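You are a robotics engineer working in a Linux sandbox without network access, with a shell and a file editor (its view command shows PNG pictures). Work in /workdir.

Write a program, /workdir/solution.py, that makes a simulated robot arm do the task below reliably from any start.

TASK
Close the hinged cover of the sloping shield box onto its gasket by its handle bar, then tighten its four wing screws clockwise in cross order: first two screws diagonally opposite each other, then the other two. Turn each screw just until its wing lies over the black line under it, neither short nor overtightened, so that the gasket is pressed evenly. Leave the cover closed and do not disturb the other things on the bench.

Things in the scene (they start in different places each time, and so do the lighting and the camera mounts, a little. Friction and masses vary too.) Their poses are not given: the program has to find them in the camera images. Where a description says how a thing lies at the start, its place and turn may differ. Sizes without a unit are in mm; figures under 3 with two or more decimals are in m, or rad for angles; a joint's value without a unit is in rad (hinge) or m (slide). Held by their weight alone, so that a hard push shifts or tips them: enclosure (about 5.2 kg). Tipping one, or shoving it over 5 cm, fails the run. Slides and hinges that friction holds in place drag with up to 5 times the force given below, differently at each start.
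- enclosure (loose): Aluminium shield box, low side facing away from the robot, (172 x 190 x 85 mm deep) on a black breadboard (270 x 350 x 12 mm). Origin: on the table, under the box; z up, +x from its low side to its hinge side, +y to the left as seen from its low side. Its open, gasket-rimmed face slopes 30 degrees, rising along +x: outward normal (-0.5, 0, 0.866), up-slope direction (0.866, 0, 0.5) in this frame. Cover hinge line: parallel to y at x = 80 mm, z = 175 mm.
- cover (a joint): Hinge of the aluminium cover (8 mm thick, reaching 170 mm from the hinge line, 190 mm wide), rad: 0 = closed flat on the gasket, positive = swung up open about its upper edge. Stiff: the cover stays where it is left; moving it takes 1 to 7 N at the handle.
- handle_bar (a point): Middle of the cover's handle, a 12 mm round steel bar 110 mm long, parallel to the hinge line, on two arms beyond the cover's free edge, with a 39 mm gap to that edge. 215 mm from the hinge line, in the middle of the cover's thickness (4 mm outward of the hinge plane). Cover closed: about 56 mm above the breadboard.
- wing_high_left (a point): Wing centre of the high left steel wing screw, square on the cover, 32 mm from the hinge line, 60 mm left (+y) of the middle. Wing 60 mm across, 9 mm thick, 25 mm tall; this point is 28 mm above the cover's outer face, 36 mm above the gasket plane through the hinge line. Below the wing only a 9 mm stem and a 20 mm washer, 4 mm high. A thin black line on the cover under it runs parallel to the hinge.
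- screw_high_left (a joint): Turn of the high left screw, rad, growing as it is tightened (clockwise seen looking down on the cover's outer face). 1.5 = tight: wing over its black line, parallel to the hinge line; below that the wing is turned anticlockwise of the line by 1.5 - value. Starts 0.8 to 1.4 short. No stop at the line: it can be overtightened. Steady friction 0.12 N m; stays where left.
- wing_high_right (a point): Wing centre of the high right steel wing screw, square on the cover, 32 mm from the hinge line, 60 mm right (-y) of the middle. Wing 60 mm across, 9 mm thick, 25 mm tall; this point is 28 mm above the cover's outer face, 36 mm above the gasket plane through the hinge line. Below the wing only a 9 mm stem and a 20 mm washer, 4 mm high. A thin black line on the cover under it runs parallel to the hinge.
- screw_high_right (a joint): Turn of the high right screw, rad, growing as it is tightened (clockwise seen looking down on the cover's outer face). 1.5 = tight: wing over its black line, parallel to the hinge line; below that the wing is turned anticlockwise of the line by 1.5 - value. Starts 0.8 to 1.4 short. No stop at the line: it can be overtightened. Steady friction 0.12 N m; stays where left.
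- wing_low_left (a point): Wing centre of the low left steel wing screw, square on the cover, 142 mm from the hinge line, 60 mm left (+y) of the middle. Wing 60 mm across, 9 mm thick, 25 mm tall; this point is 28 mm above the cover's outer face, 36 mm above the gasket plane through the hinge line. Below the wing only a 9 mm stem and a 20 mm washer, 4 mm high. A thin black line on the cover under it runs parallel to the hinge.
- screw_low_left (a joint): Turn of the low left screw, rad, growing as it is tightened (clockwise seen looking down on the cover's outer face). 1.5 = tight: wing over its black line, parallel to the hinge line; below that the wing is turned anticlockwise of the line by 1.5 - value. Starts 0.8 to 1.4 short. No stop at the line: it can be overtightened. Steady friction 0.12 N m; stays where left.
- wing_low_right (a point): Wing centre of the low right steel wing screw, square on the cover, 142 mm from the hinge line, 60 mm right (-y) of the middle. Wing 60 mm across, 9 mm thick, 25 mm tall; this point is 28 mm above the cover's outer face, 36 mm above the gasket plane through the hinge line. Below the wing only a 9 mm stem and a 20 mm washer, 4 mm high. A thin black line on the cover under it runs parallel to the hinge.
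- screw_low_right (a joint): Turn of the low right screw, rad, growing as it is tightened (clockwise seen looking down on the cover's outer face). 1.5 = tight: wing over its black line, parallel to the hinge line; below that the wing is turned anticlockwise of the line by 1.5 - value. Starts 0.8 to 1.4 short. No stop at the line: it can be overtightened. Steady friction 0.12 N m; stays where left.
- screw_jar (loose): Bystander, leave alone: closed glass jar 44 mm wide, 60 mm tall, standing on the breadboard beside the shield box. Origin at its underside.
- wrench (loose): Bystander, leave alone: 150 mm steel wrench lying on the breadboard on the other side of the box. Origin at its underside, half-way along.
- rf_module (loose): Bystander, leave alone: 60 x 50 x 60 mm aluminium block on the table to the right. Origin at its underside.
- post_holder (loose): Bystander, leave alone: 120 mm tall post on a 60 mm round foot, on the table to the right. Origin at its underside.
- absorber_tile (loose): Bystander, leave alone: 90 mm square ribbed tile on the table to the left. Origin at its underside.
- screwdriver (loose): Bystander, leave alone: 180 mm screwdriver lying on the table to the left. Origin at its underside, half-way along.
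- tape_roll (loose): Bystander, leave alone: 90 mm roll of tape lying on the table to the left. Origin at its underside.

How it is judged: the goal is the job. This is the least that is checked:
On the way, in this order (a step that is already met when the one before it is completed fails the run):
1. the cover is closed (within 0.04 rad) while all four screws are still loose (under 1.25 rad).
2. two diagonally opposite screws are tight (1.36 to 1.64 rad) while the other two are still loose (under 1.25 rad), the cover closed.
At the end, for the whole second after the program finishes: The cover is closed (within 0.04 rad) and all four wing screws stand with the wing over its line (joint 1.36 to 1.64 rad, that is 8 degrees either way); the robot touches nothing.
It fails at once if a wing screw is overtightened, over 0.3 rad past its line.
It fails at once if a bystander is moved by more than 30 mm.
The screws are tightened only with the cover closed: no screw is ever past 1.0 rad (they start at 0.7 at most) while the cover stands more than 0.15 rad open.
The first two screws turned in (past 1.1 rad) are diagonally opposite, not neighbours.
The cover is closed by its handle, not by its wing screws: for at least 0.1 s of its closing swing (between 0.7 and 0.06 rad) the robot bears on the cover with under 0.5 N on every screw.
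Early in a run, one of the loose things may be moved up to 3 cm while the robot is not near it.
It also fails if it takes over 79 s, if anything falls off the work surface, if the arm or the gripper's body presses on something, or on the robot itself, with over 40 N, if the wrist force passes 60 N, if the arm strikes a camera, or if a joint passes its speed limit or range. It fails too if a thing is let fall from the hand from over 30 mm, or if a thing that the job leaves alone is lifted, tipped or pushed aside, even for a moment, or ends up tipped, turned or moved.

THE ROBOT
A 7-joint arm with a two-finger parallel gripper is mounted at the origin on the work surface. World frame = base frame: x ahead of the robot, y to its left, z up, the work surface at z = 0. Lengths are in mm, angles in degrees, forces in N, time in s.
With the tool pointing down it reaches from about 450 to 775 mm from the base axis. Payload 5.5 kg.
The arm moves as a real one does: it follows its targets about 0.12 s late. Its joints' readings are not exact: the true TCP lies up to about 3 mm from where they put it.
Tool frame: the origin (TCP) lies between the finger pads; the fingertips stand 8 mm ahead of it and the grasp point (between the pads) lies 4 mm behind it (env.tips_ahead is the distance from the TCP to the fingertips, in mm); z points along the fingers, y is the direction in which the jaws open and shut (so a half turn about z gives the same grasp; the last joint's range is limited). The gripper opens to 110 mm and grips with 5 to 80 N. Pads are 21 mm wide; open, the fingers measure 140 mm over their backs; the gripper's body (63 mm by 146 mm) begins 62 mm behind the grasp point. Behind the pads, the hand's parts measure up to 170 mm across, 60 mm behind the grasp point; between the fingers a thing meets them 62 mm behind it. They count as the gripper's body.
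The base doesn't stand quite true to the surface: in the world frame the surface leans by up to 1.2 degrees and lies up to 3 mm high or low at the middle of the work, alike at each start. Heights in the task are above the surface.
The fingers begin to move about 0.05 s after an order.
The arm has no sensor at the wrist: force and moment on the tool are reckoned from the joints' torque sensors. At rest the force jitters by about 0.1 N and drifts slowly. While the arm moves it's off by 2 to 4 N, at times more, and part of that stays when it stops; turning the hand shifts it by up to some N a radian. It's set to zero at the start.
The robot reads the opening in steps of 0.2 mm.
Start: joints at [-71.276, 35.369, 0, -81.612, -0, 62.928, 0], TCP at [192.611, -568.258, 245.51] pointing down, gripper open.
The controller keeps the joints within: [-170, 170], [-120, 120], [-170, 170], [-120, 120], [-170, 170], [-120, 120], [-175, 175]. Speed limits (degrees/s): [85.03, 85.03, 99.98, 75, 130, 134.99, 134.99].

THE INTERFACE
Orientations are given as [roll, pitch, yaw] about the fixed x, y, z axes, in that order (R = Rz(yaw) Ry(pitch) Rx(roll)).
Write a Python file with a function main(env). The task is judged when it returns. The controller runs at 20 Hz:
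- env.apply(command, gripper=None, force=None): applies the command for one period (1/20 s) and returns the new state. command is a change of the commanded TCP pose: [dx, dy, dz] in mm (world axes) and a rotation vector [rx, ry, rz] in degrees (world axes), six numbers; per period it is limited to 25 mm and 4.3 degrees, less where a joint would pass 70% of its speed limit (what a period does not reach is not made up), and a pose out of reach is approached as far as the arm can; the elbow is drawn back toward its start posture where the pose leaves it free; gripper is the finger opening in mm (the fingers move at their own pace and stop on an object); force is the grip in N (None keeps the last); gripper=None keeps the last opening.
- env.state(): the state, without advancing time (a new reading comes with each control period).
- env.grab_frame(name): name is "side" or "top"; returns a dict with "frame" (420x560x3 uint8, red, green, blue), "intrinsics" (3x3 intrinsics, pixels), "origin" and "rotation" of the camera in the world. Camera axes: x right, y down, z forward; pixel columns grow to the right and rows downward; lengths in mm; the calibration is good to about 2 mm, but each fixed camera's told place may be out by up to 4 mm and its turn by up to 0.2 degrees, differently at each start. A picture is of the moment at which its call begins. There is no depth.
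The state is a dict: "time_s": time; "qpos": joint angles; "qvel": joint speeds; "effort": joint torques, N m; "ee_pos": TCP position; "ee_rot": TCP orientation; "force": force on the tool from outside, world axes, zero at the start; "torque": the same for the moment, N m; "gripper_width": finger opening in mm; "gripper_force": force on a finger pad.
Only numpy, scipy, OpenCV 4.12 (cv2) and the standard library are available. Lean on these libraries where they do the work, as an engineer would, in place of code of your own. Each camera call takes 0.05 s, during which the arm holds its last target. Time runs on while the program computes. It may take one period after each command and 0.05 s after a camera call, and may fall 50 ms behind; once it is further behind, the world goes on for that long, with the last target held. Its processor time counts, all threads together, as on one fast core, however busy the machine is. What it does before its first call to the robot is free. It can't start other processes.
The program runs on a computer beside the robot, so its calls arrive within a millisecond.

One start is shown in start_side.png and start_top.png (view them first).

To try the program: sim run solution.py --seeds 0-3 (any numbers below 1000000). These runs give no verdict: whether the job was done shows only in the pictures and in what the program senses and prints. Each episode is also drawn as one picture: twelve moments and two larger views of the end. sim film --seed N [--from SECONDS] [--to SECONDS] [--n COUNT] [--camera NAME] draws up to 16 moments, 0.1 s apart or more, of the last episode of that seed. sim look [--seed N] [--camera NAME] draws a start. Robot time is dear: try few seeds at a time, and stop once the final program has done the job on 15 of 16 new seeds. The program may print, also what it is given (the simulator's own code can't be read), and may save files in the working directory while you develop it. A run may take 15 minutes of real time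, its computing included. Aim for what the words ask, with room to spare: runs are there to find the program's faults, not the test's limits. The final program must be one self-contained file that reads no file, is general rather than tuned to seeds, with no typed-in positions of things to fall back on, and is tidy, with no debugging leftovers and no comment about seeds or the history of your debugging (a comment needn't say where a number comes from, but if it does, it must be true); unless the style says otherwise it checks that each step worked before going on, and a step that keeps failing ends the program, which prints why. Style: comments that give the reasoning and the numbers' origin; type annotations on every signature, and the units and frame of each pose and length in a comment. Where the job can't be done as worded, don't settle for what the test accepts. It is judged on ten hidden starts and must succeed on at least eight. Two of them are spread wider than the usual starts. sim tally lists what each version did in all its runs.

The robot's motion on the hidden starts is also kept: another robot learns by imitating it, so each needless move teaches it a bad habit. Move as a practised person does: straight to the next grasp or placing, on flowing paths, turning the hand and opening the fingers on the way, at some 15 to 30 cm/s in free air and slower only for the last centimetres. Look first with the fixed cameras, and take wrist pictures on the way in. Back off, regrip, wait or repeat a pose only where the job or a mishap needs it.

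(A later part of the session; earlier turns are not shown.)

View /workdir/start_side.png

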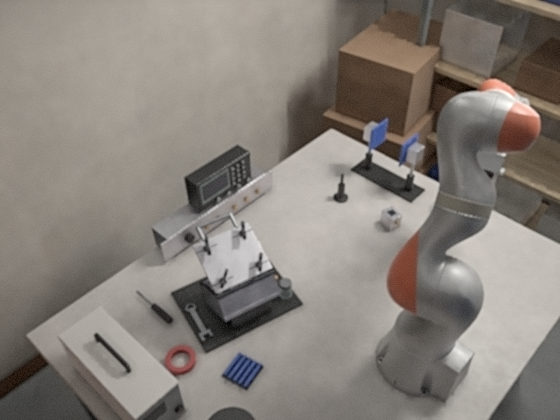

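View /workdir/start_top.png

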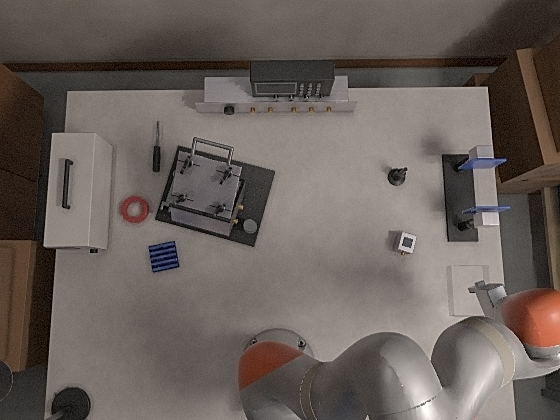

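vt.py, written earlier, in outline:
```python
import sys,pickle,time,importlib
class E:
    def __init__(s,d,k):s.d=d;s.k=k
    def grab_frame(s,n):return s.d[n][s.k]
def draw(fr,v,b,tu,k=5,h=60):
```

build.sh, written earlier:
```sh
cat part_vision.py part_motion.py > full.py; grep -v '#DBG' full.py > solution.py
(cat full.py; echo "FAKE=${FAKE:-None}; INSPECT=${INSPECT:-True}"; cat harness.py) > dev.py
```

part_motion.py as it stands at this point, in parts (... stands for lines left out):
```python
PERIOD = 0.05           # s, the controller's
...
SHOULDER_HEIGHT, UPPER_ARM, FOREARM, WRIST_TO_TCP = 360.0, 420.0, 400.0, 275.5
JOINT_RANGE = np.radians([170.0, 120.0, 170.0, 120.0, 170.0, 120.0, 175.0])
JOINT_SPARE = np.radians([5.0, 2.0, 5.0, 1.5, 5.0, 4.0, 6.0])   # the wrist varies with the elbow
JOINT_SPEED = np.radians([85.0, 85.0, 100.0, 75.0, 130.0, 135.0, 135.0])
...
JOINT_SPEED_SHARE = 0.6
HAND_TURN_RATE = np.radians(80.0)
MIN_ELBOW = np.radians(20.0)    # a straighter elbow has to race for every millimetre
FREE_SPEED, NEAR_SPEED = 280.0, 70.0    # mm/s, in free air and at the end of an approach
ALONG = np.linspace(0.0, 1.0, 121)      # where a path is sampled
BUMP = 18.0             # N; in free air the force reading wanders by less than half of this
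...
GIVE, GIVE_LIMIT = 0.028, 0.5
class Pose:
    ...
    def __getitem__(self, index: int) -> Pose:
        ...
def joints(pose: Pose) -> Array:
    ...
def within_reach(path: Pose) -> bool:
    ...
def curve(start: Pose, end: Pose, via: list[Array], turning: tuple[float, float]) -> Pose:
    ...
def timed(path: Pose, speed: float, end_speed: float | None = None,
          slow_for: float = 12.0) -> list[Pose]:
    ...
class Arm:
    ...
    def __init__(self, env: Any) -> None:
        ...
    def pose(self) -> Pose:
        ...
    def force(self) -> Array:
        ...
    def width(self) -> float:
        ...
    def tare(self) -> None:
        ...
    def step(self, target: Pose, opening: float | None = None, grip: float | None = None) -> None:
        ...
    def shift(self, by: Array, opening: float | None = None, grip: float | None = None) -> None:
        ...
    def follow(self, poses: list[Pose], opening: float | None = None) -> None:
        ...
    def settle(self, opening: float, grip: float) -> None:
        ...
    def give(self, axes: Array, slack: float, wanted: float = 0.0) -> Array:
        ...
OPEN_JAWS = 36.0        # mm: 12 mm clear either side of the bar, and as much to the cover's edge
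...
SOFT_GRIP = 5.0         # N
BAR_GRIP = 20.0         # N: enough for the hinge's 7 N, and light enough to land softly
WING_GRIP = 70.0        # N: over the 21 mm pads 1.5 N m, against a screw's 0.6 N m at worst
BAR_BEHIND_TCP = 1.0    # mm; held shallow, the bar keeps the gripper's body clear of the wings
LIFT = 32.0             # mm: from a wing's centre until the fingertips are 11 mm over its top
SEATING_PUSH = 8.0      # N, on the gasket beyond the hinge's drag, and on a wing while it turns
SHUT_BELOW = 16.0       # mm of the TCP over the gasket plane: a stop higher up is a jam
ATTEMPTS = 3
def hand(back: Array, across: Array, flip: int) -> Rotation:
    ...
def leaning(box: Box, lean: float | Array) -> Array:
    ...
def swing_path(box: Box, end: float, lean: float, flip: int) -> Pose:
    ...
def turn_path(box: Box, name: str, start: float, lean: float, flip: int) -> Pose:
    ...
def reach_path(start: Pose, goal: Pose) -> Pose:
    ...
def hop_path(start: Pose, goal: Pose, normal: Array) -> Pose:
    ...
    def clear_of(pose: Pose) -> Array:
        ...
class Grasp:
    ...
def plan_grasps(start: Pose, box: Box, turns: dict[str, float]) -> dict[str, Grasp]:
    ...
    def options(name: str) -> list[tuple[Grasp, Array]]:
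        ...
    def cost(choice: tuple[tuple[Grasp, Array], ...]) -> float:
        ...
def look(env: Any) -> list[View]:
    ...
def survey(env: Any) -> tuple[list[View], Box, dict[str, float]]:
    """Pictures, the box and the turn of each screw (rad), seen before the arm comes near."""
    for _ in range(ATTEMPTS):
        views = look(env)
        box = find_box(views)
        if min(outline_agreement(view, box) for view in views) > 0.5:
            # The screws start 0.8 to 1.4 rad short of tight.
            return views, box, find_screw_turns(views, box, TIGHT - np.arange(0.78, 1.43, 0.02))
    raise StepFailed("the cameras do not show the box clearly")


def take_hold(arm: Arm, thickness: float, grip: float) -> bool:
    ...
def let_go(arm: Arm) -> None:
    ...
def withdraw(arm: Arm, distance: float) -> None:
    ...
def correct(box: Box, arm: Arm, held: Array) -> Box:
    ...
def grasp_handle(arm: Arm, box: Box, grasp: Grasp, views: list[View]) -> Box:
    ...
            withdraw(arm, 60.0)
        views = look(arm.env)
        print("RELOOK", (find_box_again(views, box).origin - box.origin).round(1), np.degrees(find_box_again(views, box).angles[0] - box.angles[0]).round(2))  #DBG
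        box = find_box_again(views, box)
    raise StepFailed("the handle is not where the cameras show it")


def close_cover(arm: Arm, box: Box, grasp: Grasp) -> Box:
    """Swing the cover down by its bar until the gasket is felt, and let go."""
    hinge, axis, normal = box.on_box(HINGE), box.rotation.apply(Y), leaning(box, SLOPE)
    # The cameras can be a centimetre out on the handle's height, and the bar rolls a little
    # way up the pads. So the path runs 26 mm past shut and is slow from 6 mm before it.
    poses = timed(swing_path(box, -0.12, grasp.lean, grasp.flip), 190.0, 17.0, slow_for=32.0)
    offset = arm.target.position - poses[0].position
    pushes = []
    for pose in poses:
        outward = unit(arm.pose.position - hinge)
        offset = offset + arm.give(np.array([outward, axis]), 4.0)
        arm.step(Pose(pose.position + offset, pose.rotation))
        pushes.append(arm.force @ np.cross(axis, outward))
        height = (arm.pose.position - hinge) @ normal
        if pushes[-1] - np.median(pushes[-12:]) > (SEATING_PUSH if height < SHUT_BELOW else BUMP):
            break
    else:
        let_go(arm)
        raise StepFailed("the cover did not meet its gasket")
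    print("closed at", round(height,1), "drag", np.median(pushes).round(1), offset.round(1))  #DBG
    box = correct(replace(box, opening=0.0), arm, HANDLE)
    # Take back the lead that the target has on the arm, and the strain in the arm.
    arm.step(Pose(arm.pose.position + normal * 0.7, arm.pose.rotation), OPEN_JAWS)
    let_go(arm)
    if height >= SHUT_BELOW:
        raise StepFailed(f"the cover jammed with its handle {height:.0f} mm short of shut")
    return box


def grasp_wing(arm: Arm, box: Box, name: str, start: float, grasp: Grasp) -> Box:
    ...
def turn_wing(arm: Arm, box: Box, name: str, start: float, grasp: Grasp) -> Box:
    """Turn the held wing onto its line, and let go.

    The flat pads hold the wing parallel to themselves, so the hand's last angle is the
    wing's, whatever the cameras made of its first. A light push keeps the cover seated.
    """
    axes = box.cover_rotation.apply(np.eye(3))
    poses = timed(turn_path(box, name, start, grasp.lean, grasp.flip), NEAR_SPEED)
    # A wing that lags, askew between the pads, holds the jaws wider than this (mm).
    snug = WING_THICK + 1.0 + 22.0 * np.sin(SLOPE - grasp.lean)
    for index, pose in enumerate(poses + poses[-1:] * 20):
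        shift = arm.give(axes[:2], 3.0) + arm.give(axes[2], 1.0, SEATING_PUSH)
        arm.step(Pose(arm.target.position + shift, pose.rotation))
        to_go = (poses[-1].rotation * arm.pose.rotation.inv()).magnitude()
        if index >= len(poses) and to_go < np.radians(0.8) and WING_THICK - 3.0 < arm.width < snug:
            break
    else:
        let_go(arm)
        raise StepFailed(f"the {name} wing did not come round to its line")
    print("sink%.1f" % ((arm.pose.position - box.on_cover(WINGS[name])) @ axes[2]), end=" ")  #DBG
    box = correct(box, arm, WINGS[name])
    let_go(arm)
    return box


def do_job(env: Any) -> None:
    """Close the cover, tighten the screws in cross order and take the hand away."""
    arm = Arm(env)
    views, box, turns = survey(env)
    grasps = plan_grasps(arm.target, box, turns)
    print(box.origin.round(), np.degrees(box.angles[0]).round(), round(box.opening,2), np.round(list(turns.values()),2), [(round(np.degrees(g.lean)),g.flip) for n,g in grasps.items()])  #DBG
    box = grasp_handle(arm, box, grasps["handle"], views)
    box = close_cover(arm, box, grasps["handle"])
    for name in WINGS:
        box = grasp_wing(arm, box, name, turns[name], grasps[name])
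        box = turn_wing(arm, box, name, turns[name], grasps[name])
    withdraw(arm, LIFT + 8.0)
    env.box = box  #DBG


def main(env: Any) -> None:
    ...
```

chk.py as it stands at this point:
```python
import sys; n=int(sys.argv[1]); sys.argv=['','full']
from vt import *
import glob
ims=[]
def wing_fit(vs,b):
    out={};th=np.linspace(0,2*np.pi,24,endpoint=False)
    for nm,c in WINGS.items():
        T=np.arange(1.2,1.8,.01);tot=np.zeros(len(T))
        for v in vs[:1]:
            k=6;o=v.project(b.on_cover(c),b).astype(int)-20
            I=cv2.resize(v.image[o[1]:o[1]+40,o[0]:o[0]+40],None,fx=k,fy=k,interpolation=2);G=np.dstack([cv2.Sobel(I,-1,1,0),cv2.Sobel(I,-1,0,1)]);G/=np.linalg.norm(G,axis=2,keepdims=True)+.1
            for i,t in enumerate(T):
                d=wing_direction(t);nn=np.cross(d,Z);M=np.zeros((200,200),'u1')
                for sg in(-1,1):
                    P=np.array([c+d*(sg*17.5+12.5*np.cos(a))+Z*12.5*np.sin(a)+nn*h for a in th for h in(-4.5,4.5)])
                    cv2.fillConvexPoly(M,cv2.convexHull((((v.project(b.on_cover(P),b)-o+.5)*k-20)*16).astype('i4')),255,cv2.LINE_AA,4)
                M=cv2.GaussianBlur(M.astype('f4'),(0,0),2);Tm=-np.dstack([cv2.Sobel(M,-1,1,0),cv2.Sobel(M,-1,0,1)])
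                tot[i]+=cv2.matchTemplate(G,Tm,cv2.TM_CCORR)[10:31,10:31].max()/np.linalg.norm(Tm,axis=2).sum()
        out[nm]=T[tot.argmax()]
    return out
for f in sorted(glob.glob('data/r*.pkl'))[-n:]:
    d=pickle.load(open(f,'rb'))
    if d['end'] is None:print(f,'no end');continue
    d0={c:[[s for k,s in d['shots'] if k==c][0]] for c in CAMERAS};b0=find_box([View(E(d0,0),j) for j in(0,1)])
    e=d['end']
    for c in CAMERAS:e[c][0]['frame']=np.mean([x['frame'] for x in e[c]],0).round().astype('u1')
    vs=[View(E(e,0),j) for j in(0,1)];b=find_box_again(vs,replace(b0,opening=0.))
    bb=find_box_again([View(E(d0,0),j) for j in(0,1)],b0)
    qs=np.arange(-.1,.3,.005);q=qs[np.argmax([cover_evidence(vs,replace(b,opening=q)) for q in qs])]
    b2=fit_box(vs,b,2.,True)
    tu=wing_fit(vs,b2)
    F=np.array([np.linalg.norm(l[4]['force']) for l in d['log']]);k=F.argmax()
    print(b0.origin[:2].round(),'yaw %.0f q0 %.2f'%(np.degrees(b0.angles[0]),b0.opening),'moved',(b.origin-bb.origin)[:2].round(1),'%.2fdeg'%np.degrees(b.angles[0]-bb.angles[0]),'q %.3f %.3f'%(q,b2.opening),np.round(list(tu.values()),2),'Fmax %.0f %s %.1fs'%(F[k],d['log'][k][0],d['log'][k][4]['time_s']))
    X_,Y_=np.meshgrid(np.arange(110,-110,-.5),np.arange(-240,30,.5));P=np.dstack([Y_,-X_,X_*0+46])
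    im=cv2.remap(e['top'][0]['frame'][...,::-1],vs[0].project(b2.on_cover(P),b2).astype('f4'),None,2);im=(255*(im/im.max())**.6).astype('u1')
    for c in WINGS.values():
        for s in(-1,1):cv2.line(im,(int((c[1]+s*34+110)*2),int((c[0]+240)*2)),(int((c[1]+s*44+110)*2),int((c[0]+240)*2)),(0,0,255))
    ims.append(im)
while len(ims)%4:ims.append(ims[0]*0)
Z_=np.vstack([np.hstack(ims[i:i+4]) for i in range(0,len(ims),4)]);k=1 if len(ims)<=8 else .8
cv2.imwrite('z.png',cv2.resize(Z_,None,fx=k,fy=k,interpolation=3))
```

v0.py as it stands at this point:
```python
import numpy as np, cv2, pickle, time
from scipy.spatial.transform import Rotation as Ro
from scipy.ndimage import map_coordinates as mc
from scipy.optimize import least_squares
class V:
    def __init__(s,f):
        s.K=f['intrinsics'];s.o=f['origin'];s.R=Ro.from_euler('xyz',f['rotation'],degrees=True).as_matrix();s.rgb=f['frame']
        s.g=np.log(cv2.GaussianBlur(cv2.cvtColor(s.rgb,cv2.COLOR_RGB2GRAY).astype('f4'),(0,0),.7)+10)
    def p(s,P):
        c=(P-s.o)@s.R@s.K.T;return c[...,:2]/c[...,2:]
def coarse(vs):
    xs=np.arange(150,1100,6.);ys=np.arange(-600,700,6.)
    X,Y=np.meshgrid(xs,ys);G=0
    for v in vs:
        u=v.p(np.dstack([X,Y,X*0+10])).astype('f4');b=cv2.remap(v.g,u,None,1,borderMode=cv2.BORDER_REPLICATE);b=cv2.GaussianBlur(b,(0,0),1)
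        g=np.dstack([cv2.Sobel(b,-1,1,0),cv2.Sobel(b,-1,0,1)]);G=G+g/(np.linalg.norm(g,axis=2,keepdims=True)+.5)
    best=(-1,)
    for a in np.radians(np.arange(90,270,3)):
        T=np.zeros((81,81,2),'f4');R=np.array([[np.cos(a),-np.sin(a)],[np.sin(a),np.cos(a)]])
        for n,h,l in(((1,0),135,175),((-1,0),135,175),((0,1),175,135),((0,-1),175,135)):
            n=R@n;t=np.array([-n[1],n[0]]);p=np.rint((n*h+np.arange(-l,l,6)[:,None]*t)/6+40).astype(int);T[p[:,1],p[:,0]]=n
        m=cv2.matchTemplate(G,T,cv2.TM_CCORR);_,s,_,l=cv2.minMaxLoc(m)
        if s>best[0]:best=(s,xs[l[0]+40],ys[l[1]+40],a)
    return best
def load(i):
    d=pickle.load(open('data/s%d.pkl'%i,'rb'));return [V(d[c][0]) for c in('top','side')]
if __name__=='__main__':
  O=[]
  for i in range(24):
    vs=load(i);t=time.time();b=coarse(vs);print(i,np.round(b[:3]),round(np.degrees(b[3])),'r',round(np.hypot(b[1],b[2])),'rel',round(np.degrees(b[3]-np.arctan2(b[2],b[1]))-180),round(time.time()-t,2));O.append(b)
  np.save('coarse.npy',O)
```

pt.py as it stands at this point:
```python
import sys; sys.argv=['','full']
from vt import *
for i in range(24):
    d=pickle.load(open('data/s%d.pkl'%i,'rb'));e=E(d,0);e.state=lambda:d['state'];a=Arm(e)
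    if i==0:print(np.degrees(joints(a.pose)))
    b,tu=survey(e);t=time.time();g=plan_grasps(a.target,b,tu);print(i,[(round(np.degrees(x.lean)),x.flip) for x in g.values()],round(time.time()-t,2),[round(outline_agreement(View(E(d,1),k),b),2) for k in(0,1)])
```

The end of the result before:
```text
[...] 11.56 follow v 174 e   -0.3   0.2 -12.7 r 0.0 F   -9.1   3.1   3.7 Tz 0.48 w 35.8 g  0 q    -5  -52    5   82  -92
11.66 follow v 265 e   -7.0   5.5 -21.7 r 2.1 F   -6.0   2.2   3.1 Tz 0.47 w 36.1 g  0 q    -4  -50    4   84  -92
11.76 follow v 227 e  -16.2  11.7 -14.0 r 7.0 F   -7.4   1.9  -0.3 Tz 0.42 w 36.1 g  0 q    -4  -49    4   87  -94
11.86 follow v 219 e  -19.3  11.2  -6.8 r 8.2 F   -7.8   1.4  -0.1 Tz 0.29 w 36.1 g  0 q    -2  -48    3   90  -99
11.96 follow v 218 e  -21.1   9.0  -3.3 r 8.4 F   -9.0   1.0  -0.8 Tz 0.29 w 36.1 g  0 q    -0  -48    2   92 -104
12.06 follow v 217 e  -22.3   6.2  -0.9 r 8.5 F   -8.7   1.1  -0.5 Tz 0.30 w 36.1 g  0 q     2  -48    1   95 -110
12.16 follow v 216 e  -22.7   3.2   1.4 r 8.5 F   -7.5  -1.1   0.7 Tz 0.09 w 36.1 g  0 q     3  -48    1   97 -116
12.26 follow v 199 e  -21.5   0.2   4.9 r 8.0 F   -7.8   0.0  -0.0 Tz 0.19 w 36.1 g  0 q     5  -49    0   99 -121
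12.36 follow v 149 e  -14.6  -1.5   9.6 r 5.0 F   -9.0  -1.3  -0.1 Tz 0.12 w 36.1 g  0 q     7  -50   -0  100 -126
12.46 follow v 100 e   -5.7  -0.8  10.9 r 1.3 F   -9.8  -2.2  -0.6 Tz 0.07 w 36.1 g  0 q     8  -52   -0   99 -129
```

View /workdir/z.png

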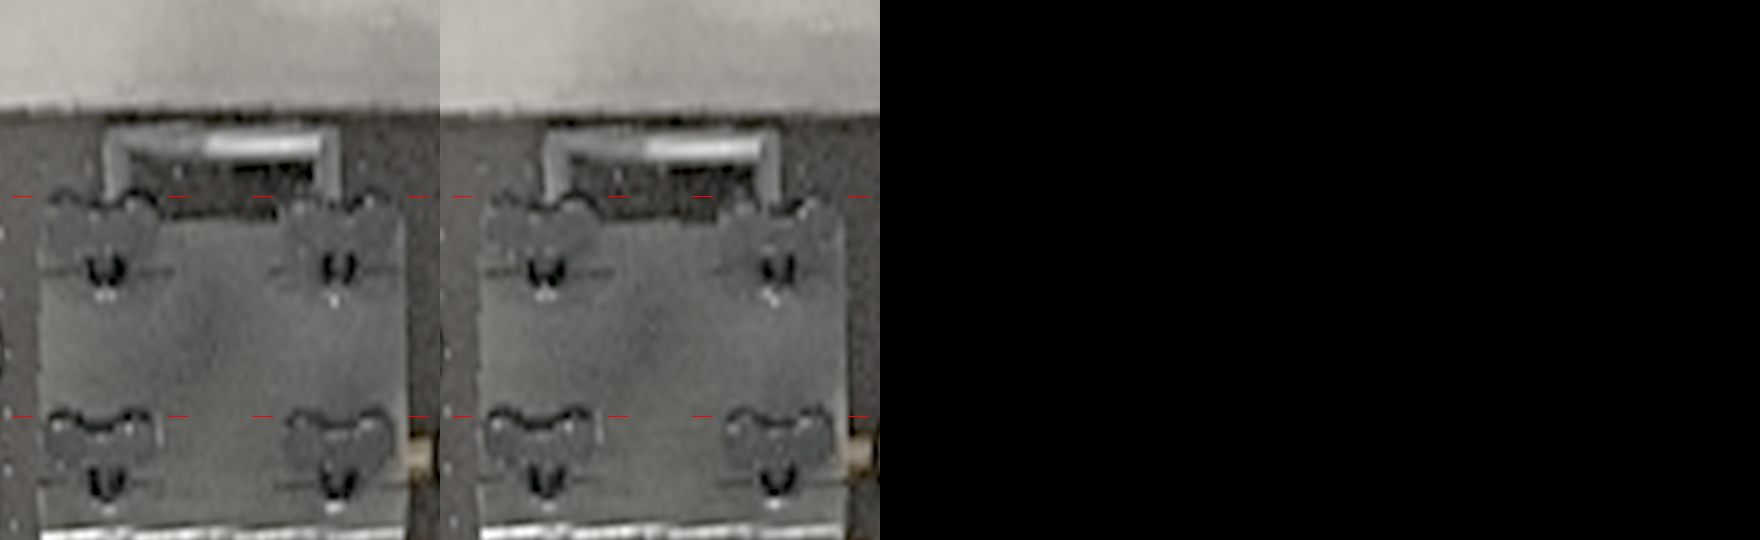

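```bash
cd /workdir; python3 - <<'E'
s=open('part_motion.py').read()
a='''        if min(outline_agreement(view, box) for view in views) > 0.5:
'''
assert a in s
s=s.replace(a,'''        outline = np.mean([outline_agreement(view, box) for view in views])
        if outline > 0.5 and cover_evidence(views, box) > 0.3:
''')
open('part_motion.py','w').write(s)
s=open('chk.py').read()
s=s.replace("for v in vs[:1]:","for v in vs:").replace("-20)*16","-20)*16")
s=s.replace("tot[i]+=cv2.matchTemplate(G,Tm,cv2.TM_CCORR)[10:31,10:31].max()/np.linalg.norm(Tm,axis=2).sum()","""D2=lambda A:(np.dstack([A[...,0]**2-A[...,1]**2,2*A[...,0]*A[...,1]])/(np.linalg.norm(A,axis=2,keepdims=True)+1e-6)).astype('f4')
                tot[i]+=cv2.matchTemplate(D2(G),D2(Tm),cv2.TM_CCORR)[12:29,12:29].max()/np.linalg.norm(Tm,axis=2).sum()""")
open('chk.py','w').write(s)
E
sh build.sh; cat > mg.py <<'E'
import sys,pickle,glob,numpy as np
from full import *
for f in sorted(glob.glob('data/r*.pkl'))[-int(sys.argv[1]):]:
    d=pickle.load(open(f,'rb'));L=d['log'];F=np.array([l[4]['force'] for l in L]);N=[l[0] for l in L]
    j=max(np.linalg.norm(F[i]-F[i-4]) for i in range(4,len(L)) if set(N[i-4:i+1])=={'follow'})
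    b=Box(**d['box']);I=[i for i,n in enumerate(N) if n=='close_cover'][:-1];h=b.on_box(HINGE);ax=b.rotation.apply(Y)
    z=F[[i for i in range(I[0]) if N[i]=='settle'][-1]]
    P=np.array([(F[i]-z)@np.cross(ax,unit(L[i][4]['ee_pos']-h)) for i in I]);H=np.array([(L[i][4]['ee_pos']-h)@leaning(b,SLOPE) for i in I]);E=np.array([P[k]-np.median(P[max(0,k-11):k+1]) for k in range(len(P))])
    print('free jump %.1f'%j,'swing hi %.1f lo %.1f'%(E[H>=16].max(),E[:-2][H[:-2]<16].max()),E[-2:].round(1),'H %.1f'%H[-1],'T %.1f'%L[-1][4]['time_s'])
E
python3 mg.py 10; python3 - <<'E'
s=open('dev.py').read()
s+='''
_th=take_hold;_n=[0]
def take_hold(a,t,g):
    _n[0]+=1;return _th(a,t,g) and _n[0] not in(1,4)
_f=find_screw_turns
def find_screw_turns(*a):return {k:(.72 if v<.4 else .07) for k,v in _f(*a).items()}
'''
open('dev.py','w').write(s)
E
sim run dev.py --seeds 11; python3 chk.py 8
```

```text
seed 11: ran (30.22 s, 0.92 s of it while the program computed)
  peaks (forces smoothed over 0.04 s; joint_speed as a share of its limit): {'wrist_N': 23.37, 'joint_speed': 0.58}
  printed:
    [570. -29.  -1.] 101.0 0.96 [0.72 0.72 0.07 0.07] [(30, 1), (30, 1), (30, 1), (30, -1), (30, -1)]
    RELOOK [-0.  -0.1  0. ] -0.09
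    c1.2/11.4 closed at 2.0 drag 2.8 [-0.1  0.4  0.5]
    c1.1/11.4 c-0.0/8.7 sink-0.1 c0.1/8.7 c1.0/8.7 sink-0.2 c0.7/8.7 c4.5/8.7 sink-0.3 c-0.9/8.7 c-0.1/8.7 sink-0.2 c0.2/8.7 Done: cover closed and four wings turned onto their lines.
    time 26.9167
seed 11 drawn, picture: /workdir/pics/film_35_11.png
1 run
[557.  -7.] yaw 172 q0 0.89 moved [-0.9 -0.1] -0.18deg q 0.025 0.007 [1.2  1.49 1.46 1.53] Fmax 39 close_cover 7.2s
[588. 219.] yaw 154 q0 1.27 moved [-1.  -0.8] -0.25deg q -0.010 0.004 [1.2  1.48 1.57 1.27] Fmax 42 close_cover 7.6s
[531.  57.] yaw 124 q0 1.26 moved [0.1 0.1] -0.00deg q -0.010 -0.006 [1.72 1.32 1.52 1.56] Fmax 45 close_cover 6.8s
[607.  16.] yaw 175 q0 1.00 moved [-1.5 -0.8] -1.15deg q 0.010 -0.000 [1.2  1.26 1.48 1.66] Fmax 35 close_cover 7.4s
[586. 125.] yaw 145 q0 1.04 moved [ 0.3 -0.2] 0.12deg q -0.030 0.002 [1.46 1.52 1.46 1.66] Fmax 30 close_cover 7.8s
[607.  16.] yaw 175 q0 1.00 moved [-0.6 -0.2] -0.05deg q 0.010 0.003 [1.21 1.44 1.45 1.2 ] Fmax 27 close_cover 7.7s
[607.  16.] yaw 175 q0 1.00 moved [-0.4 -0.2] -0.20deg q 0.010 0.020 [1.2  1.41 1.28 1.31] Fmax 27 close_cover 7.7s
[570. -29.] yaw 101 q0 0.96 moved [3.6 0.6] -0.02deg q 0.015 0.004 [1.4  1.49 1.5  1.8 ] Fmax 28 close_cover 9.1s
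Traceback (most recent call last):
  File "/workdir/mg.py", line 7, in <module>
    z=F[[i for i in range(I[0]) if N[i]=='settle'][-1]]
        ~~~~~~~~~~~~~~~~~~~~~~~~~~~~~~~~~~~~~~~~~~^^^^
IndexError: list index out of range
```

```bash
cd /workdir; sed -i 's/for v in vs:$/for v in vs[:1]:/; s/cv2.matchTemplate(D2(G),D2(Tm),/cv2.matchTemplate(G,Tm,/' chk.py; sed -i "s/N\[i\]=='settle'/N[i] in('settle','take_hold')/" mg.py; python3 mg.py 8; python3 - <<'E'
import sys; sys.argv=['','full']
from vt import *
o=[]
for i in range(24):
    d=pickle.load(open('data/s%d.pkl'%i,'rb'));vs,b,_=survey(E(d,0));v2=View(E(d,1),1);r=[np.mean([outline_agreement(v,b) for v in vs]),cover_evidence(vs,b),has_moved(vs[1],v2,b)]
    for m in(4,7,12,30):
        k=0
        for a in np.arange(0,6.28,.524):
            dd={'side':[dict(d['side'][1],origin=d['side'][1]['origin']+m*np.array([np.cos(a),np.sin(a),0]))]};k+=has_moved(vs[1],View(E(dd,0),1),b)
        r.append(k/12)
    o.append(r)
print(np.min(o,0).round(2),np.mean(o,0).round(2))
E
```

```text
free jump 6.3 swing hi 6.2 lo 1.7 [ 1.6 23.2] H -11.9 T 22.8
free jump 5.6 swing hi 5.2 lo 1.7 [ 1.8 23.5] H -1.1 T 23.4
free jump 7.1 swing hi 2.7 lo 1.7 [ 3.4 31.5] H 1.6 T 21.0
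free jump 5.3 swing hi 1.3 lo 1.7 [ 0.  20.9] H -7.9 T 23.4
free jump 5.8 swing hi 7.7 lo 1.3 [ 0.2 15.7] H 1.4 T 23.5
free jump 6.7 swing hi 1.4 lo 1.6 [-0.3 13.5] H -7.7 T 22.3
free jump 6.2 swing hi 1.2 lo 1.6 [ 1.6 15. ] H -7.6 T 22.1
free jump 8.6 swing hi 5.4 lo 1.5 [ 1.8 10.8] H 1.2 T 26.9
[0.91 0.48 0.   0.33 1.   1.   1.  ] [0.98 0.54 0.   0.69 1.   1.   1.  ]
```

```bash
cd /workdir; sh build.sh; awk 'length>100{print FILENAME": "FNR}' solution.py; sed -n '1,60p;300,700p' solution.py
```

```text
"""Close the shield box's cover by its handle, then tighten its four wing screws crosswise.

The two fixed cameras place the box to some 5 mm. The rest is done by feel: the jaws shut
softly while the hand gives way to the side force, and where it ends up corrects the model.

Units: mm, N, s and rad, unless a name or comment says degrees. Frames:
  world  the robot's base frame;
  box    the task's enclosure frame (origin on the table, +x toward the hinge, z up);
  cover  origin mid-hinge, x up the slope, y along the hinge, z out of the outer face;
  tool   origin at the TCP, z along the fingers, y across the jaws.
"""
from __future__ import annotations

from dataclasses import dataclass, field, replace
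from itertools import product
from typing import Any

import cv2
import numpy as np
from scipy.interpolate import BPoly, interp1d
from scipy.optimize import least_squares
from scipy.spatial.transform import Rotation, Slerp

Array = np.ndarray
X, Y, Z = np.eye(3)

# The enclosure, from the task's description (mm, rad).
BOARD_HALF = (135.0, 175.0)               # breadboard, along box x and y
BOARD_MIDDLE = -5.0                       # box x; not in the description, measured in pictures
BOARD_TOP = 12.0                          # box z
HINGE = np.array([80.0, 0.0, 175.0])      # box frame
SLOPE = np.radians(30.0)
BOX_DEPTH = 85.0
COVER_LENGTH, COVER_HALF, COVER_FACE = 170.0, 95.0, 8.0   # along cover -x, y and z
HANDLE = np.array([-215.0, 0.0, 4.0])     # middle of the bar, cover frame
BAR_HALF, BAR_THICK = 55.0, 12.0
WINGS = {                                 # wing centres, cover frame
    "low left": np.array([-142.0, 60.0, 36.0]),
    "high right": np.array([-32.0, -60.0, 36.0]),
    "high left": np.array([-32.0, 60.0, 36.0]),
    "low right": np.array([-142.0, -60.0, 36.0]),
}
WING_THICK = 9.0
TIGHT = 1.5                               # screw turn with the wing over its line


class StepFailed(Exception):
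    """A step did not work; the message says which and why."""


def turn(axis: Array, angle: float | Array) -> Rotation:
    """Rotation by `angle` (rad; one or many) about the unit vector `axis`."""
    return Rotation.from_rotvec(np.multiply.outer(angle, axis))


def unit(v: Array) -> Array:
    """`v` scaled to length 1 along its last axis."""
    return v / np.maximum(np.linalg.norm(v, axis=-1, keepdims=True), 1e-9)




def outline_agreement(view: View, box: Box) -> float:
    """Share of the board's outline that the view shows where the model has it."""
    world = box.on_box(board_outline(view, box))
    found, _, contrast = search_across(view, box, world, "board", 4.0)
    miss = np.linalg.norm(found - view.project(world, box).mean(axis=1), axis=1)
    return float(np.mean((miss < 1.5) & (contrast > MIN_CONTRAST)))


def has_moved(before: View, after: View, box: Box) -> bool:
    """Whether the board's outline differs between two pictures from one camera."""
    world = box.on_box(board_outline(before, box))
    old, _, contrast = search_across(before, box, world, "board", 3.0)
    new, _, _ = search_across(after, box, world, "board", 3.0)
    clear = contrast >= 0.5 * np.median(contrast)
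    # A pixel is about 3 mm. A slide along one side shows only on the sides square to it.
    return bool(np.mean(np.linalg.norm(new - old, axis=1)[clear] > 0.9) > 0.2)


def find_screw_turns(views: list[View], box: Box, turns: Array) -> dict[str, float]:
    """For each screw, that of `turns` (rad) at which its wing covers the darkest pixels."""
    # Points in the wing's mid-plane, out toward its tips, where a turn shows most.
    spans, heights = np.meshgrid([-27, -22, -17, -12, 12, 17, 22, 27], [-9, -3, 3, 9, 12])
    blades = spans.reshape(-1, 1) * wing_direction(turns)[:, None] + heights.reshape(-1, 1) * Z
    # The black-hat keeps dark things as narrow as a wing and drops the broad shading.
    kernel = cv2.getStructuringElement(cv2.MORPH_ELLIPSE, (11, 11))
    darks = [cv2.morphologyEx(view.image, cv2.MORPH_BLACKHAT, kernel) for view in views]
    found = {}
    for name, centre in WINGS.items():
        world = box.on_cover(centre + blades)
        darkness = sum(sample(dark, view.project(world, box)).mean(axis=1)
                       for view, dark in zip(views, darks))
        found[name] = float(turns[darkness.argmax()])
    return found


# ---------------------------------------------------------------- moving

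PERIOD = 0.05           # s, the controller's
# Link lengths (mm) of the 7-joint arm; they reproduce the stated start joints and TCP.
SHOULDER_HEIGHT, UPPER_ARM, FOREARM, WRIST_TO_TCP = 360.0, 420.0, 400.0, 275.5
JOINT_RANGE = np.radians([170.0, 120.0, 170.0, 120.0, 170.0, 120.0, 175.0])
JOINT_SPARE = np.radians([5.0, 2.0, 5.0, 1.5, 5.0, 4.0, 6.0])   # the wrist varies with the elbow
JOINT_SPEED = np.radians([85.0, 85.0, 100.0, 75.0, 130.0, 135.0, 135.0])
# The controller drops what exceeds 70% of a joint's speed or 86 degrees/s of the hand.
JOINT_SPEED_SHARE = 0.6
HAND_TURN_RATE = np.radians(80.0)
MIN_ELBOW = np.radians(20.0)    # a straighter elbow has to race for every millimetre
FREE_SPEED, NEAR_SPEED = 280.0, 70.0    # mm/s, in free air and at the end of an approach
ALONG = np.linspace(0.0, 1.0, 121)      # where a path is sampled
BUMP = 18.0             # N; in free air the force reading wanders by less than half of this
# Yielding to a force: mm per N and period, and mm per period at most. The held box is about
# 20 N/mm stiff, so some half of the excess goes each period; the arm's lag forbids much more.
GIVE, GIVE_LIMIT = 0.028, 0.5


@dataclass
class Pose:
    """A pose of the tool, or a row of them along a path."""

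    position: Array      # TCP, mm, world frame
    rotation: Rotation   # tool frame to world frame

    def __getitem__(self, index: int) -> Pose:
        return Pose(self.position[index], self.rotation[index])


def joints(pose: Pose) -> Array:
    """Joint angles (rad) with the elbow up, as the controller keeps it."""
    x, y, z = (pose.position - pose.rotation.apply(Z) * WRIST_TO_TCP - Z * SHOULDER_HEIGHT).T
    cosine = (x * x + y * y + z * z - UPPER_ARM ** 2 - FOREARM ** 2) / (2 * UPPER_ARM * FOREARM)
    elbow = np.arccos(np.clip(cosine, -1.0, 1.0))
    swing = np.arctan2(y, x)
    lift = np.arctan2(np.hypot(x, y), z) - np.arctan2(FOREARM * np.sin(elbow),
                                                      UPPER_ARM + FOREARM * np.cos(elbow))
    forearm = Rotation.from_euler("ZY", np.stack([swing, lift + elbow], axis=-1))
    wrist = (forearm.inv() * pose.rotation).as_euler("ZYZ")
    return np.stack([swing, lift, 0.0 * swing, -elbow, *wrist.T], axis=-1)


def within_reach(path: Pose) -> bool:
    """Whether the arm can follow the path with some joint range to spare."""
    angles = np.unwrap(joints(path), axis=0)
    return bool(np.all(abs(angles) < JOINT_RANGE - JOINT_SPARE)
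                and np.all(-angles[:, 3] > MIN_ELBOW))


def curve(start: Pose, end: Pose, via: list[Array], turning: tuple[float, float]) -> Pose:
    """Bezier path drawn toward the `via` points (mm, world frame).

    The hand turns within the `turning` share of it. The last joint's spin is blended on
    its own, so that the hand never takes a short way that leads through that joint's stop.
    """
    points = np.array([start.position, *via, end.position])
    share = np.clip((ALONG - turning[0]) / (turning[1] - turning[0]), 0.0, 1.0)
    share = share * share * (3.0 - 2.0 * share)
    spins = np.array([joints(start)[6], joints(end)[6]])
    unspun = Rotation.concatenate([start.rotation, end.rotation]) * turn(Z, -spins)
    rotation = Slerp([0.0, 1.0], unspun)(share) * turn(Z, np.interp(share, [0.0, 1.0], spins))
    return Pose(BPoly(points[:, None], [0.0, 1.0])(ALONG), rotation)


def timed(path: Pose, speed: float, end_speed: float | None = None,
          slow_for: float = 12.0) -> list[Pose]:
    """One pose per control period along the path, as fast as the speeds (mm/s) and joints allow.

    The last `slow_for` mm are done at `end_speed`.
    """
    lengths = np.linalg.norm(np.diff(path.position, axis=0), axis=1)
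    to_go = np.cumsum(lengths[::-1])[::-1]
    # Braking at 500 mm/s^2 ahead of the slow stretch.
    braking = np.sqrt((end_speed or speed) ** 2 + 1000.0 * np.maximum(to_go - slow_for, 0.0))
    speeds = np.minimum(speed, braking)
    swings = abs(np.diff(np.unwrap(joints(path), axis=0), axis=0))
    spins = (path.rotation[1:] * path.rotation[:-1].inv()).magnitude()
    durations = np.max([lengths / speeds, spins / HAND_TURN_RATE,
                        (swings / (JOINT_SPEED * JOINT_SPEED_SHARE)).max(axis=1)], axis=0)
    clock = np.append(0.0, np.cumsum(durations + 1e-6))
    # Smoothing the clock over a third of a second ramps the speed at both ends.
    ramp = np.hanning(9)[1:-1]
    count = int(np.ceil(clock[-1] / PERIOD))
    ticks = np.cumsum(np.convolve(np.full(count, clock[-1] / count), ramp / ramp.sum()))
    ticks = np.minimum(ticks, clock[-1])
    poses = Pose(interp1d(clock, path.position, axis=0)(ticks), Slerp(clock, path.rotation)(ticks))
    return [poses[i] for i in range(len(ticks))]


class Arm:
    """The robot, commanded by absolute poses."""

    def __init__(self, env: Any) -> None:
        self.env = env
        self.state = env.state()
        self.target = self.pose
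        self.zero = np.zeros(3)     # N, world frame: the force reading with nothing touched

    @property
    def pose(self) -> Pose:
        """Where the joints' readings put the tool."""
        return Pose(np.array(self.state["ee_pos"]),
                    Rotation.from_euler("xyz", self.state["ee_rot"], degrees=True))

    @property
    def force(self) -> Array:
        """Force on the tool (N, world frame) since the last `tare`."""
        return np.asarray(self.state["force"]) - self.zero

    @property
    def width(self) -> float:
        """Opening of the jaws, mm."""
        return float(self.state["gripper_width"])

    def tare(self) -> None:
        """Take the present force reading as zero."""
        self.zero = np.array(self.state["force"])

    def step(self, target: Pose, opening: float | None = None, grip: float | None = None) -> None:
        """Command a pose, and optionally the jaws (mm, N), for one period."""
        spin = (target.rotation * self.target.rotation.inv()).as_rotvec(degrees=True)
        command = np.concatenate([target.position - self.target.position, spin])
        self.state = self.env.apply(command, gripper=opening, force=grip)
        self.target = target

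    def shift(self, by: Array, opening: float | None = None, grip: float | None = None) -> None:
        """Like `step`, moving the target `by` mm (world frame)."""
        self.step(Pose(self.target.position + by, self.target.rotation), opening, grip)

    def follow(self, poses: list[Pose], opening: float | None = None) -> None:
        """Move through free air; a bump backs the hand off and ends the job."""
        forces = [self.force]
        for index, pose in enumerate(poses):
            self.step(pose, opening)
            forces.append(self.force)
            if np.linalg.norm(forces[-1] - forces[max(index - 3, 0)]) > BUMP:
                for earlier in poses[:index][::-2][:4]:
                    self.step(earlier)
                raise StepFailed("the hand bumped into something")

    def settle(self, opening: float, grip: float) -> None:
        """Come to rest on the target while setting the jaws (mm, N)."""
        goal = self.target
        for _ in range(2):
            self.step(goal, opening, grip)
        if np.linalg.norm(goal.position - self.pose.position) > 1.5:
            # The controller has dropped part of a move: make it up from where the arm is.
            self.target = self.pose
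            self.follow(timed(curve(self.target, goal, [], (0.0, 1.0)), NEAR_SPEED) + [goal] * 2)

    def give(self, axes: Array, slack: float, wanted: float = 0.0) -> Array:
        """Shift (mm, world frame) that brings the force along each of the world `axes` to
        within `slack` of `wanted` (N)."""
        axes = np.atleast_2d(axes)
        excess = axes @ self.force - wanted
        excess -= np.clip(excess, -slack, slack)
        return np.clip(excess * GIVE, -GIVE_LIMIT, GIVE_LIMIT) @ axes


# ---------------------------------------------------------------- the job

OPEN_JAWS = 36.0        # mm: 12 mm clear either side of the bar, and as much to the cover's edge
# One finger alone pushes with twice the grip, and under 20 N can slide the box.
SOFT_GRIP = 5.0         # N
BAR_GRIP = 20.0         # N: enough for the hinge's 7 N, and light enough to land softly
WING_GRIP = 70.0        # N: over the 21 mm pads 1.5 N m, against a screw's 0.6 N m at worst
BAR_BEHIND_TCP = 1.0    # mm; held shallow, the bar keeps the gripper's body clear of the wings
LIFT = 32.0             # mm: from a wing's centre until the fingertips are 11 mm over its top
SEATING_PUSH = 8.0      # N, on the gasket beyond the hinge's drag, and on a wing while it turns
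SHUT_BELOW = 16.0       # mm of the TCP over the gasket plane: a stop higher up is a jam
ATTEMPTS = 3


def hand(back: Array, across: Array, flip: int) -> Rotation:
    """Tool rotation with the fingers pointing against `back` and the pads along `across`.

    Both are world directions; `flip` (+1 or -1) picks one of the two equal grasps.
    """
    z = -np.broadcast_to(back, np.broadcast_shapes(back.shape, across.shape))
    y = unit(np.cross(z, across * flip))
    return Rotation.from_matrix(np.stack([np.cross(y, z), y, z], axis=-1))


def leaning(box: Box, lean: float | Array) -> Array:
    """World direction `lean` rad from upright toward the box's low side; SLOPE is square."""
    return (box.rotation * turn(Y, -np.asarray(lean))).apply(Z)


def swing_path(box: Box, end: float, lean: float, flip: int) -> Pose:
    """The hand's path, holding the bar, as the cover swings to the opening `end` (rad).

    The round bar rolls between the pads, so the hand need not turn as far as the cover: it
    turns 0.6 times as far, and comes to `lean` as the cover shuts.
    """
    openings = box.opening + (end - box.opening) * ALONG
    bar = box.on_box(HINGE + turn(Y, openings - SLOPE).apply(HANDLE))
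    back = leaning(box, lean - 0.6 * openings)
    return Pose(bar - back * BAR_BEHIND_TCP, hand(back, box.rotation.apply(Y), flip))


def turn_path(box: Box, name: str, start: float, lean: float, flip: int) -> Pose:
    """The hand's path, holding a wing, as its screw goes from `start` (rad) to tight."""
    across = box.cover_rotation.apply(wing_direction(start + (TIGHT - start) * ALONG))
    return Pose(np.tile(box.on_cover(WINGS[name]), (len(ALONG), 1)),
                hand(leaning(box, lean), across, flip))


def reach_path(start: Pose, goal: Pose) -> Pose:
    """The hand's path across the bench to the handle, ending along its fingers."""
    distance = np.linalg.norm(goal.position - start.position)
    rise = -goal.rotation.apply(Z) * np.clip(0.2 * distance, 45.0, 120.0)
    above = goal.position + rise
    # Gain the height early, to pass over the things on the bench and the raised cover.
    early = start.position + 0.25 * (above - start.position)
    early[2] = max(start.position[2], above[2])
    return curve(start, goal, [early, above + 0.3 * rise, above], (0.0, 0.8))


def hop_path(start: Pose, goal: Pose, normal: Array) -> Pose:
    """The hand's path off one part and onto a wing; `normal` is the cover's, in the world."""
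    def clear_of(pose: Pose) -> Array:
        # The curve cuts inside its via points, and a leaning hand's lower finger hangs deeper.
        back = -pose.rotation.apply(Z)
        return pose.position + back * (1.4 * LIFT + OPEN_JAWS * np.linalg.norm(back - normal))

    out, above = clear_of(start), clear_of(goal)
    # Height still lacking is gained straight up, which does not stretch the arm.
    up = out + Z * max((above - out) @ normal, 0.0) / normal[2]
    return curve(start, goal, [out, up, above, above], (0.12, 0.88))


@dataclass
class Grasp:
    """How the hand is held for one piece of the job."""

    lean: float     # rad, see `leaning`
    flip: int       # see `hand`


def plan_grasps(start: Pose, box: Box, turns: dict[str, float]) -> dict[str, Grasp]:
    """Grasps for the handle and each wing that are in reach and turn the hand least.

    The cover faces away from the robot, so a hand square to it can be out of reach. It is
    then held more upright, by as little as will do.
    """
    shut = replace(box, opening=0.0)

    def options(name: str) -> list[tuple[Grasp, Array]]:
        found = []
        for flip in (1, -1):
            for lean in np.radians(np.arange(30.0, 2.0, -2.5)):
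                path = (swing_path(box, 0.0, lean, flip) if name == "handle"
                        else turn_path(shut, name, turns[name], lean, flip))
                lifted = Pose(path.position - path.rotation.apply(Z) * 1.5 * LIFT, path.rotation)
                if within_reach(path) and within_reach(lifted):
                    found.append((Grasp(lean, flip), joints(path)[[0, -1], 6]))
                    break
        if not found:
            raise StepFailed(f"the {name} grasp is out of the arm's reach")
        return found

    def cost(choice: tuple[tuple[Grasp, Array], ...]) -> float:
        spins = np.concatenate([[joints(start)[6]], *(spin for _, spin in choice)])
        return abs(np.diff(spins)).sum() - 10.0 * sum(grasp.lean for grasp, _ in choice)

    names = ["handle", *WINGS]
    best = min(product(*map(options, names)), key=cost)
    return {name: grasp for name, (grasp, _) in zip(names, best)}


def look(env: Any) -> list[View]:
    """A picture from each fixed camera."""
    return [View(env, index) for index in range(len(CAMERAS))]


def survey(env: Any) -> tuple[list[View], Box, dict[str, float]]:
    """Pictures, the box and the turn of each screw (rad), seen before the arm comes near."""
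    for _ in range(ATTEMPTS):
        views = look(env)
        box = find_box(views)
        outline = np.mean([outline_agreement(view, box) for view in views])
        if outline > 0.5 and cover_evidence(views, box) > 0.3:
            # The screws start 0.8 to 1.4 rad short of tight.
            return views, box, find_screw_turns(views, box, TIGHT - np.arange(0.78, 1.43, 0.02))
    raise StepFailed("the cameras do not show the box clearly")


def take_hold(arm: Arm, thickness: float, grip: float) -> bool:
    """Shut the jaws on a part `thickness` mm thick, centring the hand by feel.

    Then grips with `grip` N and returns whether the jaws hold such a part.
    """
    across = arm.target.rotation.apply(Y)
    opening = thickness + 16.0      # quickly to here, while the arm comes to rest
    arm.settle(opening, SOFT_GRIP)
    arm.tare()
    widths = [np.inf]
    for _ in range(40):
        opening = max(opening - 2.5, 0.0)   # 50 mm/s, so that a finger lands without a knock
        push = arm.force @ across
        shift = arm.give(across, 2.0)
        if abs(push) > 3.5:
            # One finger has landed: the part is off centre by half of the gap that is left.
            ahead = (arm.target.position - arm.pose.position) @ across * np.sign(push)
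            shift += across * np.sign(push) * max(0.35 * (arm.width - thickness - 1.0) - ahead, 0.0)
        arm.shift(shift, opening)
        widths.append(arm.width)
        if opening < thickness and widths[-2] - widths[-1] < 0.3 and abs(arm.force @ across) < 3.5:
            break
    for share in (0.4, 1.0):
        arm.shift(arm.give(across, 2.0), 0.0, share * grip)
    return thickness - 3.0 < arm.width < thickness + 9.0


def let_go(arm: Arm) -> None:
    """Open the jaws until the pads are clear."""
    held = arm.width
    for _ in range(20):
        arm.step(arm.target, OPEN_JAWS)
        if arm.width > min(held + 4.0, OPEN_JAWS - 1.0):
            return
    raise StepFailed("the jaws do not open")


def withdraw(arm: Arm, distance: float) -> None:
    """Draw the hand straight back by `distance` mm."""
    away = Pose(arm.target.position - arm.target.rotation.apply(Z) * distance, arm.target.rotation)
    arm.follow(timed(curve(arm.target, away, [], (0.0, 1.0)), FREE_SPEED))


def correct(box: Box, arm: Arm, held: Array) -> Box:
    """Shift the model so that the `held` point (mm, cover frame) lies midway between the jaws."""
    across = arm.pose.rotation.apply(Y)
    miss = (arm.pose.position - box.on_cover(held)) @ across
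    return replace(box, origin=box.origin + across * miss)


def grasp_handle(arm: Arm, box: Box, grasp: Grasp, views: list[View]) -> Box:
    """Reach over and take the bar, checking on the way in that the box is still there."""
    side = CAMERAS.index("side")    # the arm hides the box from the top camera
    for _ in range(ATTEMPTS + 1):
        goal = swing_path(box, 0.0, grasp.lean, grasp.flip)[0]
        poses = timed(reach_path(arm.target, goal), FREE_SPEED, NEAR_SPEED)
        # The last look comes with the hand near, but still clear of a box moved by 3 cm.
        near = next(index for index, pose in enumerate(poses)
                    if np.linalg.norm(pose.position - goal.position) < 70.0)
        arm.follow(poses[:near], OPEN_JAWS)
        if not has_moved(views[side], View(arm.env, side), box):
            arm.follow(poses[near:], OPEN_JAWS)
            if take_hold(arm, BAR_THICK, BAR_GRIP):
                return correct(box, arm, HANDLE)
            let_go(arm)
            withdraw(arm, 60.0)
        views = look(arm.env)
        box = find_box_again(views, box)
    raise StepFailed("the handle is not where the cameras show it")


def close_cover(arm: Arm, box: Box, grasp: Grasp) -> Box:
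    """Swing the cover down by its bar until the gasket is felt, and let go."""
    hinge, axis, normal = box.on_box(HINGE), box.rotation.apply(Y), leaning(box, SLOPE)
    # The cameras can be a centimetre out on the handle's height, and the bar rolls a little
```

```bash
cd /workdir; python3 - <<'E'
s=open('part_motion.py').read()
def rep(a,b):
    global s
    assert a in s,a
    s=s.replace(a,b)
rep('''def grasp_handle(arm: Arm, box: Box, grasp: Grasp, views: list[View]) -> Box:
    """Reach over and take the bar, checking on the way in that the box is still there."""
''','''def grasp_handle(arm: Arm, views: list[View], box: Box,
                 turns: dict[str, float]) -> tuple[Box, dict[str, Grasp]]:
    """Reach over and take the bar, checking on the way in that the box is still there.

    Returns the box as it now stands and the grasps planned for it.
    """
''')
rep('''        goal = swing_path(box, 0.0, grasp.lean, grasp.flip)[0]
''','''        grasps = plan_grasps(arm.target, box, turns)
        print(box.origin.round(), np.degrees(box.angles[0]).round(), round(box.opening,2), np.round(list(turns.values()),2), [(round(np.degrees(g.lean)),g.flip) for n,g in grasps.items()])  #DBG
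        goal = swing_path(box, 0.0, grasps["handle"].lean, grasps["handle"].flip)[0]
''')
rep("return correct(box, arm, HANDLE)\n","return correct(box, arm, HANDLE), grasps\n")
a=s.index("    grasps = plan_grasps(arm.target, box, turns)\n    print");b=s.index("    box = close_cover(")
s=s[:a]+"    box, grasps = grasp_handle(arm, views, box, turns)\n"+s[b:]
rep('''        pushes.append(arm.force''','''        if arm.width < BAR_THICK / 2:
            raise StepFailed("the handle slipped out of the jaws")
        pushes.append(arm.force''')
rep('''    def cost(choice: tuple[tuple[Grasp, Array], ...]) -> float:
''','''    def cost(choice: tuple[tuple[Grasp, Array], ...]) -> float:
        """Travel of the last joint (rad); a squarer grasp is worth much more of it."""
''')
rep('''    def clear_of(pose: Pose) -> Array:
''','''    def clear_of(pose: Pose) -> Array:
        """Via point (mm, world frame) that draws the fingers clear of the part at `pose`."""
''')
rep('''by half of the gap that is left.
''','''by half of the gap that is left.
            # Leading the hand by a third of the gap closes it without overshoot.
''')
rep('''    def options(name: str) -> list[tuple[Grasp, Array]]:
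''','''    def options(name: str) -> list[tuple[Grasp, Array]]:
        """The squarest grasp for each flip, with the last joint's first and final angle."""
''')
rep("    return thickness - 3.0 <","    # The pads give a little, and a hand that leans holds a wing several mm wider.\n    return thickness - 3.0 <")
rep("    # A wing that lags, askew between the pads, holds the jaws wider than this (mm).\n","    # A wing that lags, askew between the pads, holds the jaws wider than this (mm); the\n    # last term allows for a leaning hand, whose pads overlap the wing by up to 22 mm.\n")
rep("def hand(back: Array, across: Array","def hand(back: Array, along: Array");rep("pads along `across`","pads parallel to `along`");rep("across.shape","along.shape");rep("across * flip","along * flip")
rep("    across = box.cover_rotation.apply(wing_d","    along = box.cover_rotation.apply(wing_d");rep("lean), across, flip","lean), along, flip")
open('part_motion.py','w').write(s)
s=open('part_vision.py').read()
rep("WINGS = {                                 # wing centres, cover frame","WINGS = {                                 # wing centres, cover frame, in cross order")
rep("place the box to some 5 mm.","place the box to within a centimetre.")
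rep("""to within a centimetre. The rest is done by feel: the jaws shut
softly while""","""to within a centimetre. The rest is done by feel: the jaws
shut softly while""")
open('part_vision.py','w').write(s)
E
sh build.sh; python3 - <<'E'
import sys; sys.argv=['','full']
from vt import *
for i in range(24):
    d=pickle.load(open('data/s%d.pkl'%i,'rb'));v=View(E(d,0),0);X_,Y_=np.meshgrid(np.arange(540,760,3.),np.arange(-480,-330,3.));P=np.dstack([X_,Y_,X_*0+10])
    I=cv2.blur(sample(v.image,v.project(P)),(15,15));k=np.unravel_index(I.argmin(),I.shape);print(P[k][:2],end='')
E
FAKE="np.array([-28.,0,0])" sh build.sh; sim run dev.py --seeds 10; sh build.sh
```

```text
[ 546. -408.][ 597. -429.][ 660. -441.][ 600. -435.][ 645. -417.][ 594. -438.][ 603. -426.][ 582. -450.][ 606. -450.][ 675. -426.][ 540. -396.][ 690. -393.][ 660. -465.][ 621. -399.][ 657. -432.][ 624. -414.][ 633. -384.][ 591. -435.][ 594. -396.][ 612. -441.][ 663. -387.][ 597. -468.][ 633. -435.][ 624. -441.]seed 10: ran (25.69 s, 0.84 s of it while the program computed)
  peaks (forces smoothed over 0.04 s; joint_speed as a share of its limit): {'wrist_N': 24.23, 'joint_speed': 0.58}
  printed:
    [ 512. -132.   -2.] 122.0 1.08 [0.6  0.5  0.18 0.34] [(30, 1), (30, 1), (30, 1), (30, 1), (30, 1)]
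    RELOOK [28.2  0.1  0. ] -0.01
    [ 540. -132.   -2.] 122.0 1.08 [0.6  0.5  0.18 0.34] [(30, 1), (30, 1), (30, 1), (30, 1), (30, 1)]
    c1.9/11.4 closed at -8.7 drag 2.7 [ 0.6 -0.8  0.3]
    c-1.2/11.4 c0.0/8.7 sink-0.1 c-0.4/8.7 c0.6/8.7 sink-0.2 c0.1/8.7 c-0.0/8.7 sink-0.2 c-0.4/8.7 c0.0/8.7 sink-0.2 c0.3/8.7 Done: cover closed and four wings turned onto their lines.
    time 22.3917
seed 10 drawn, picture: /workdir/pics/film_36_10.png
1 run
```

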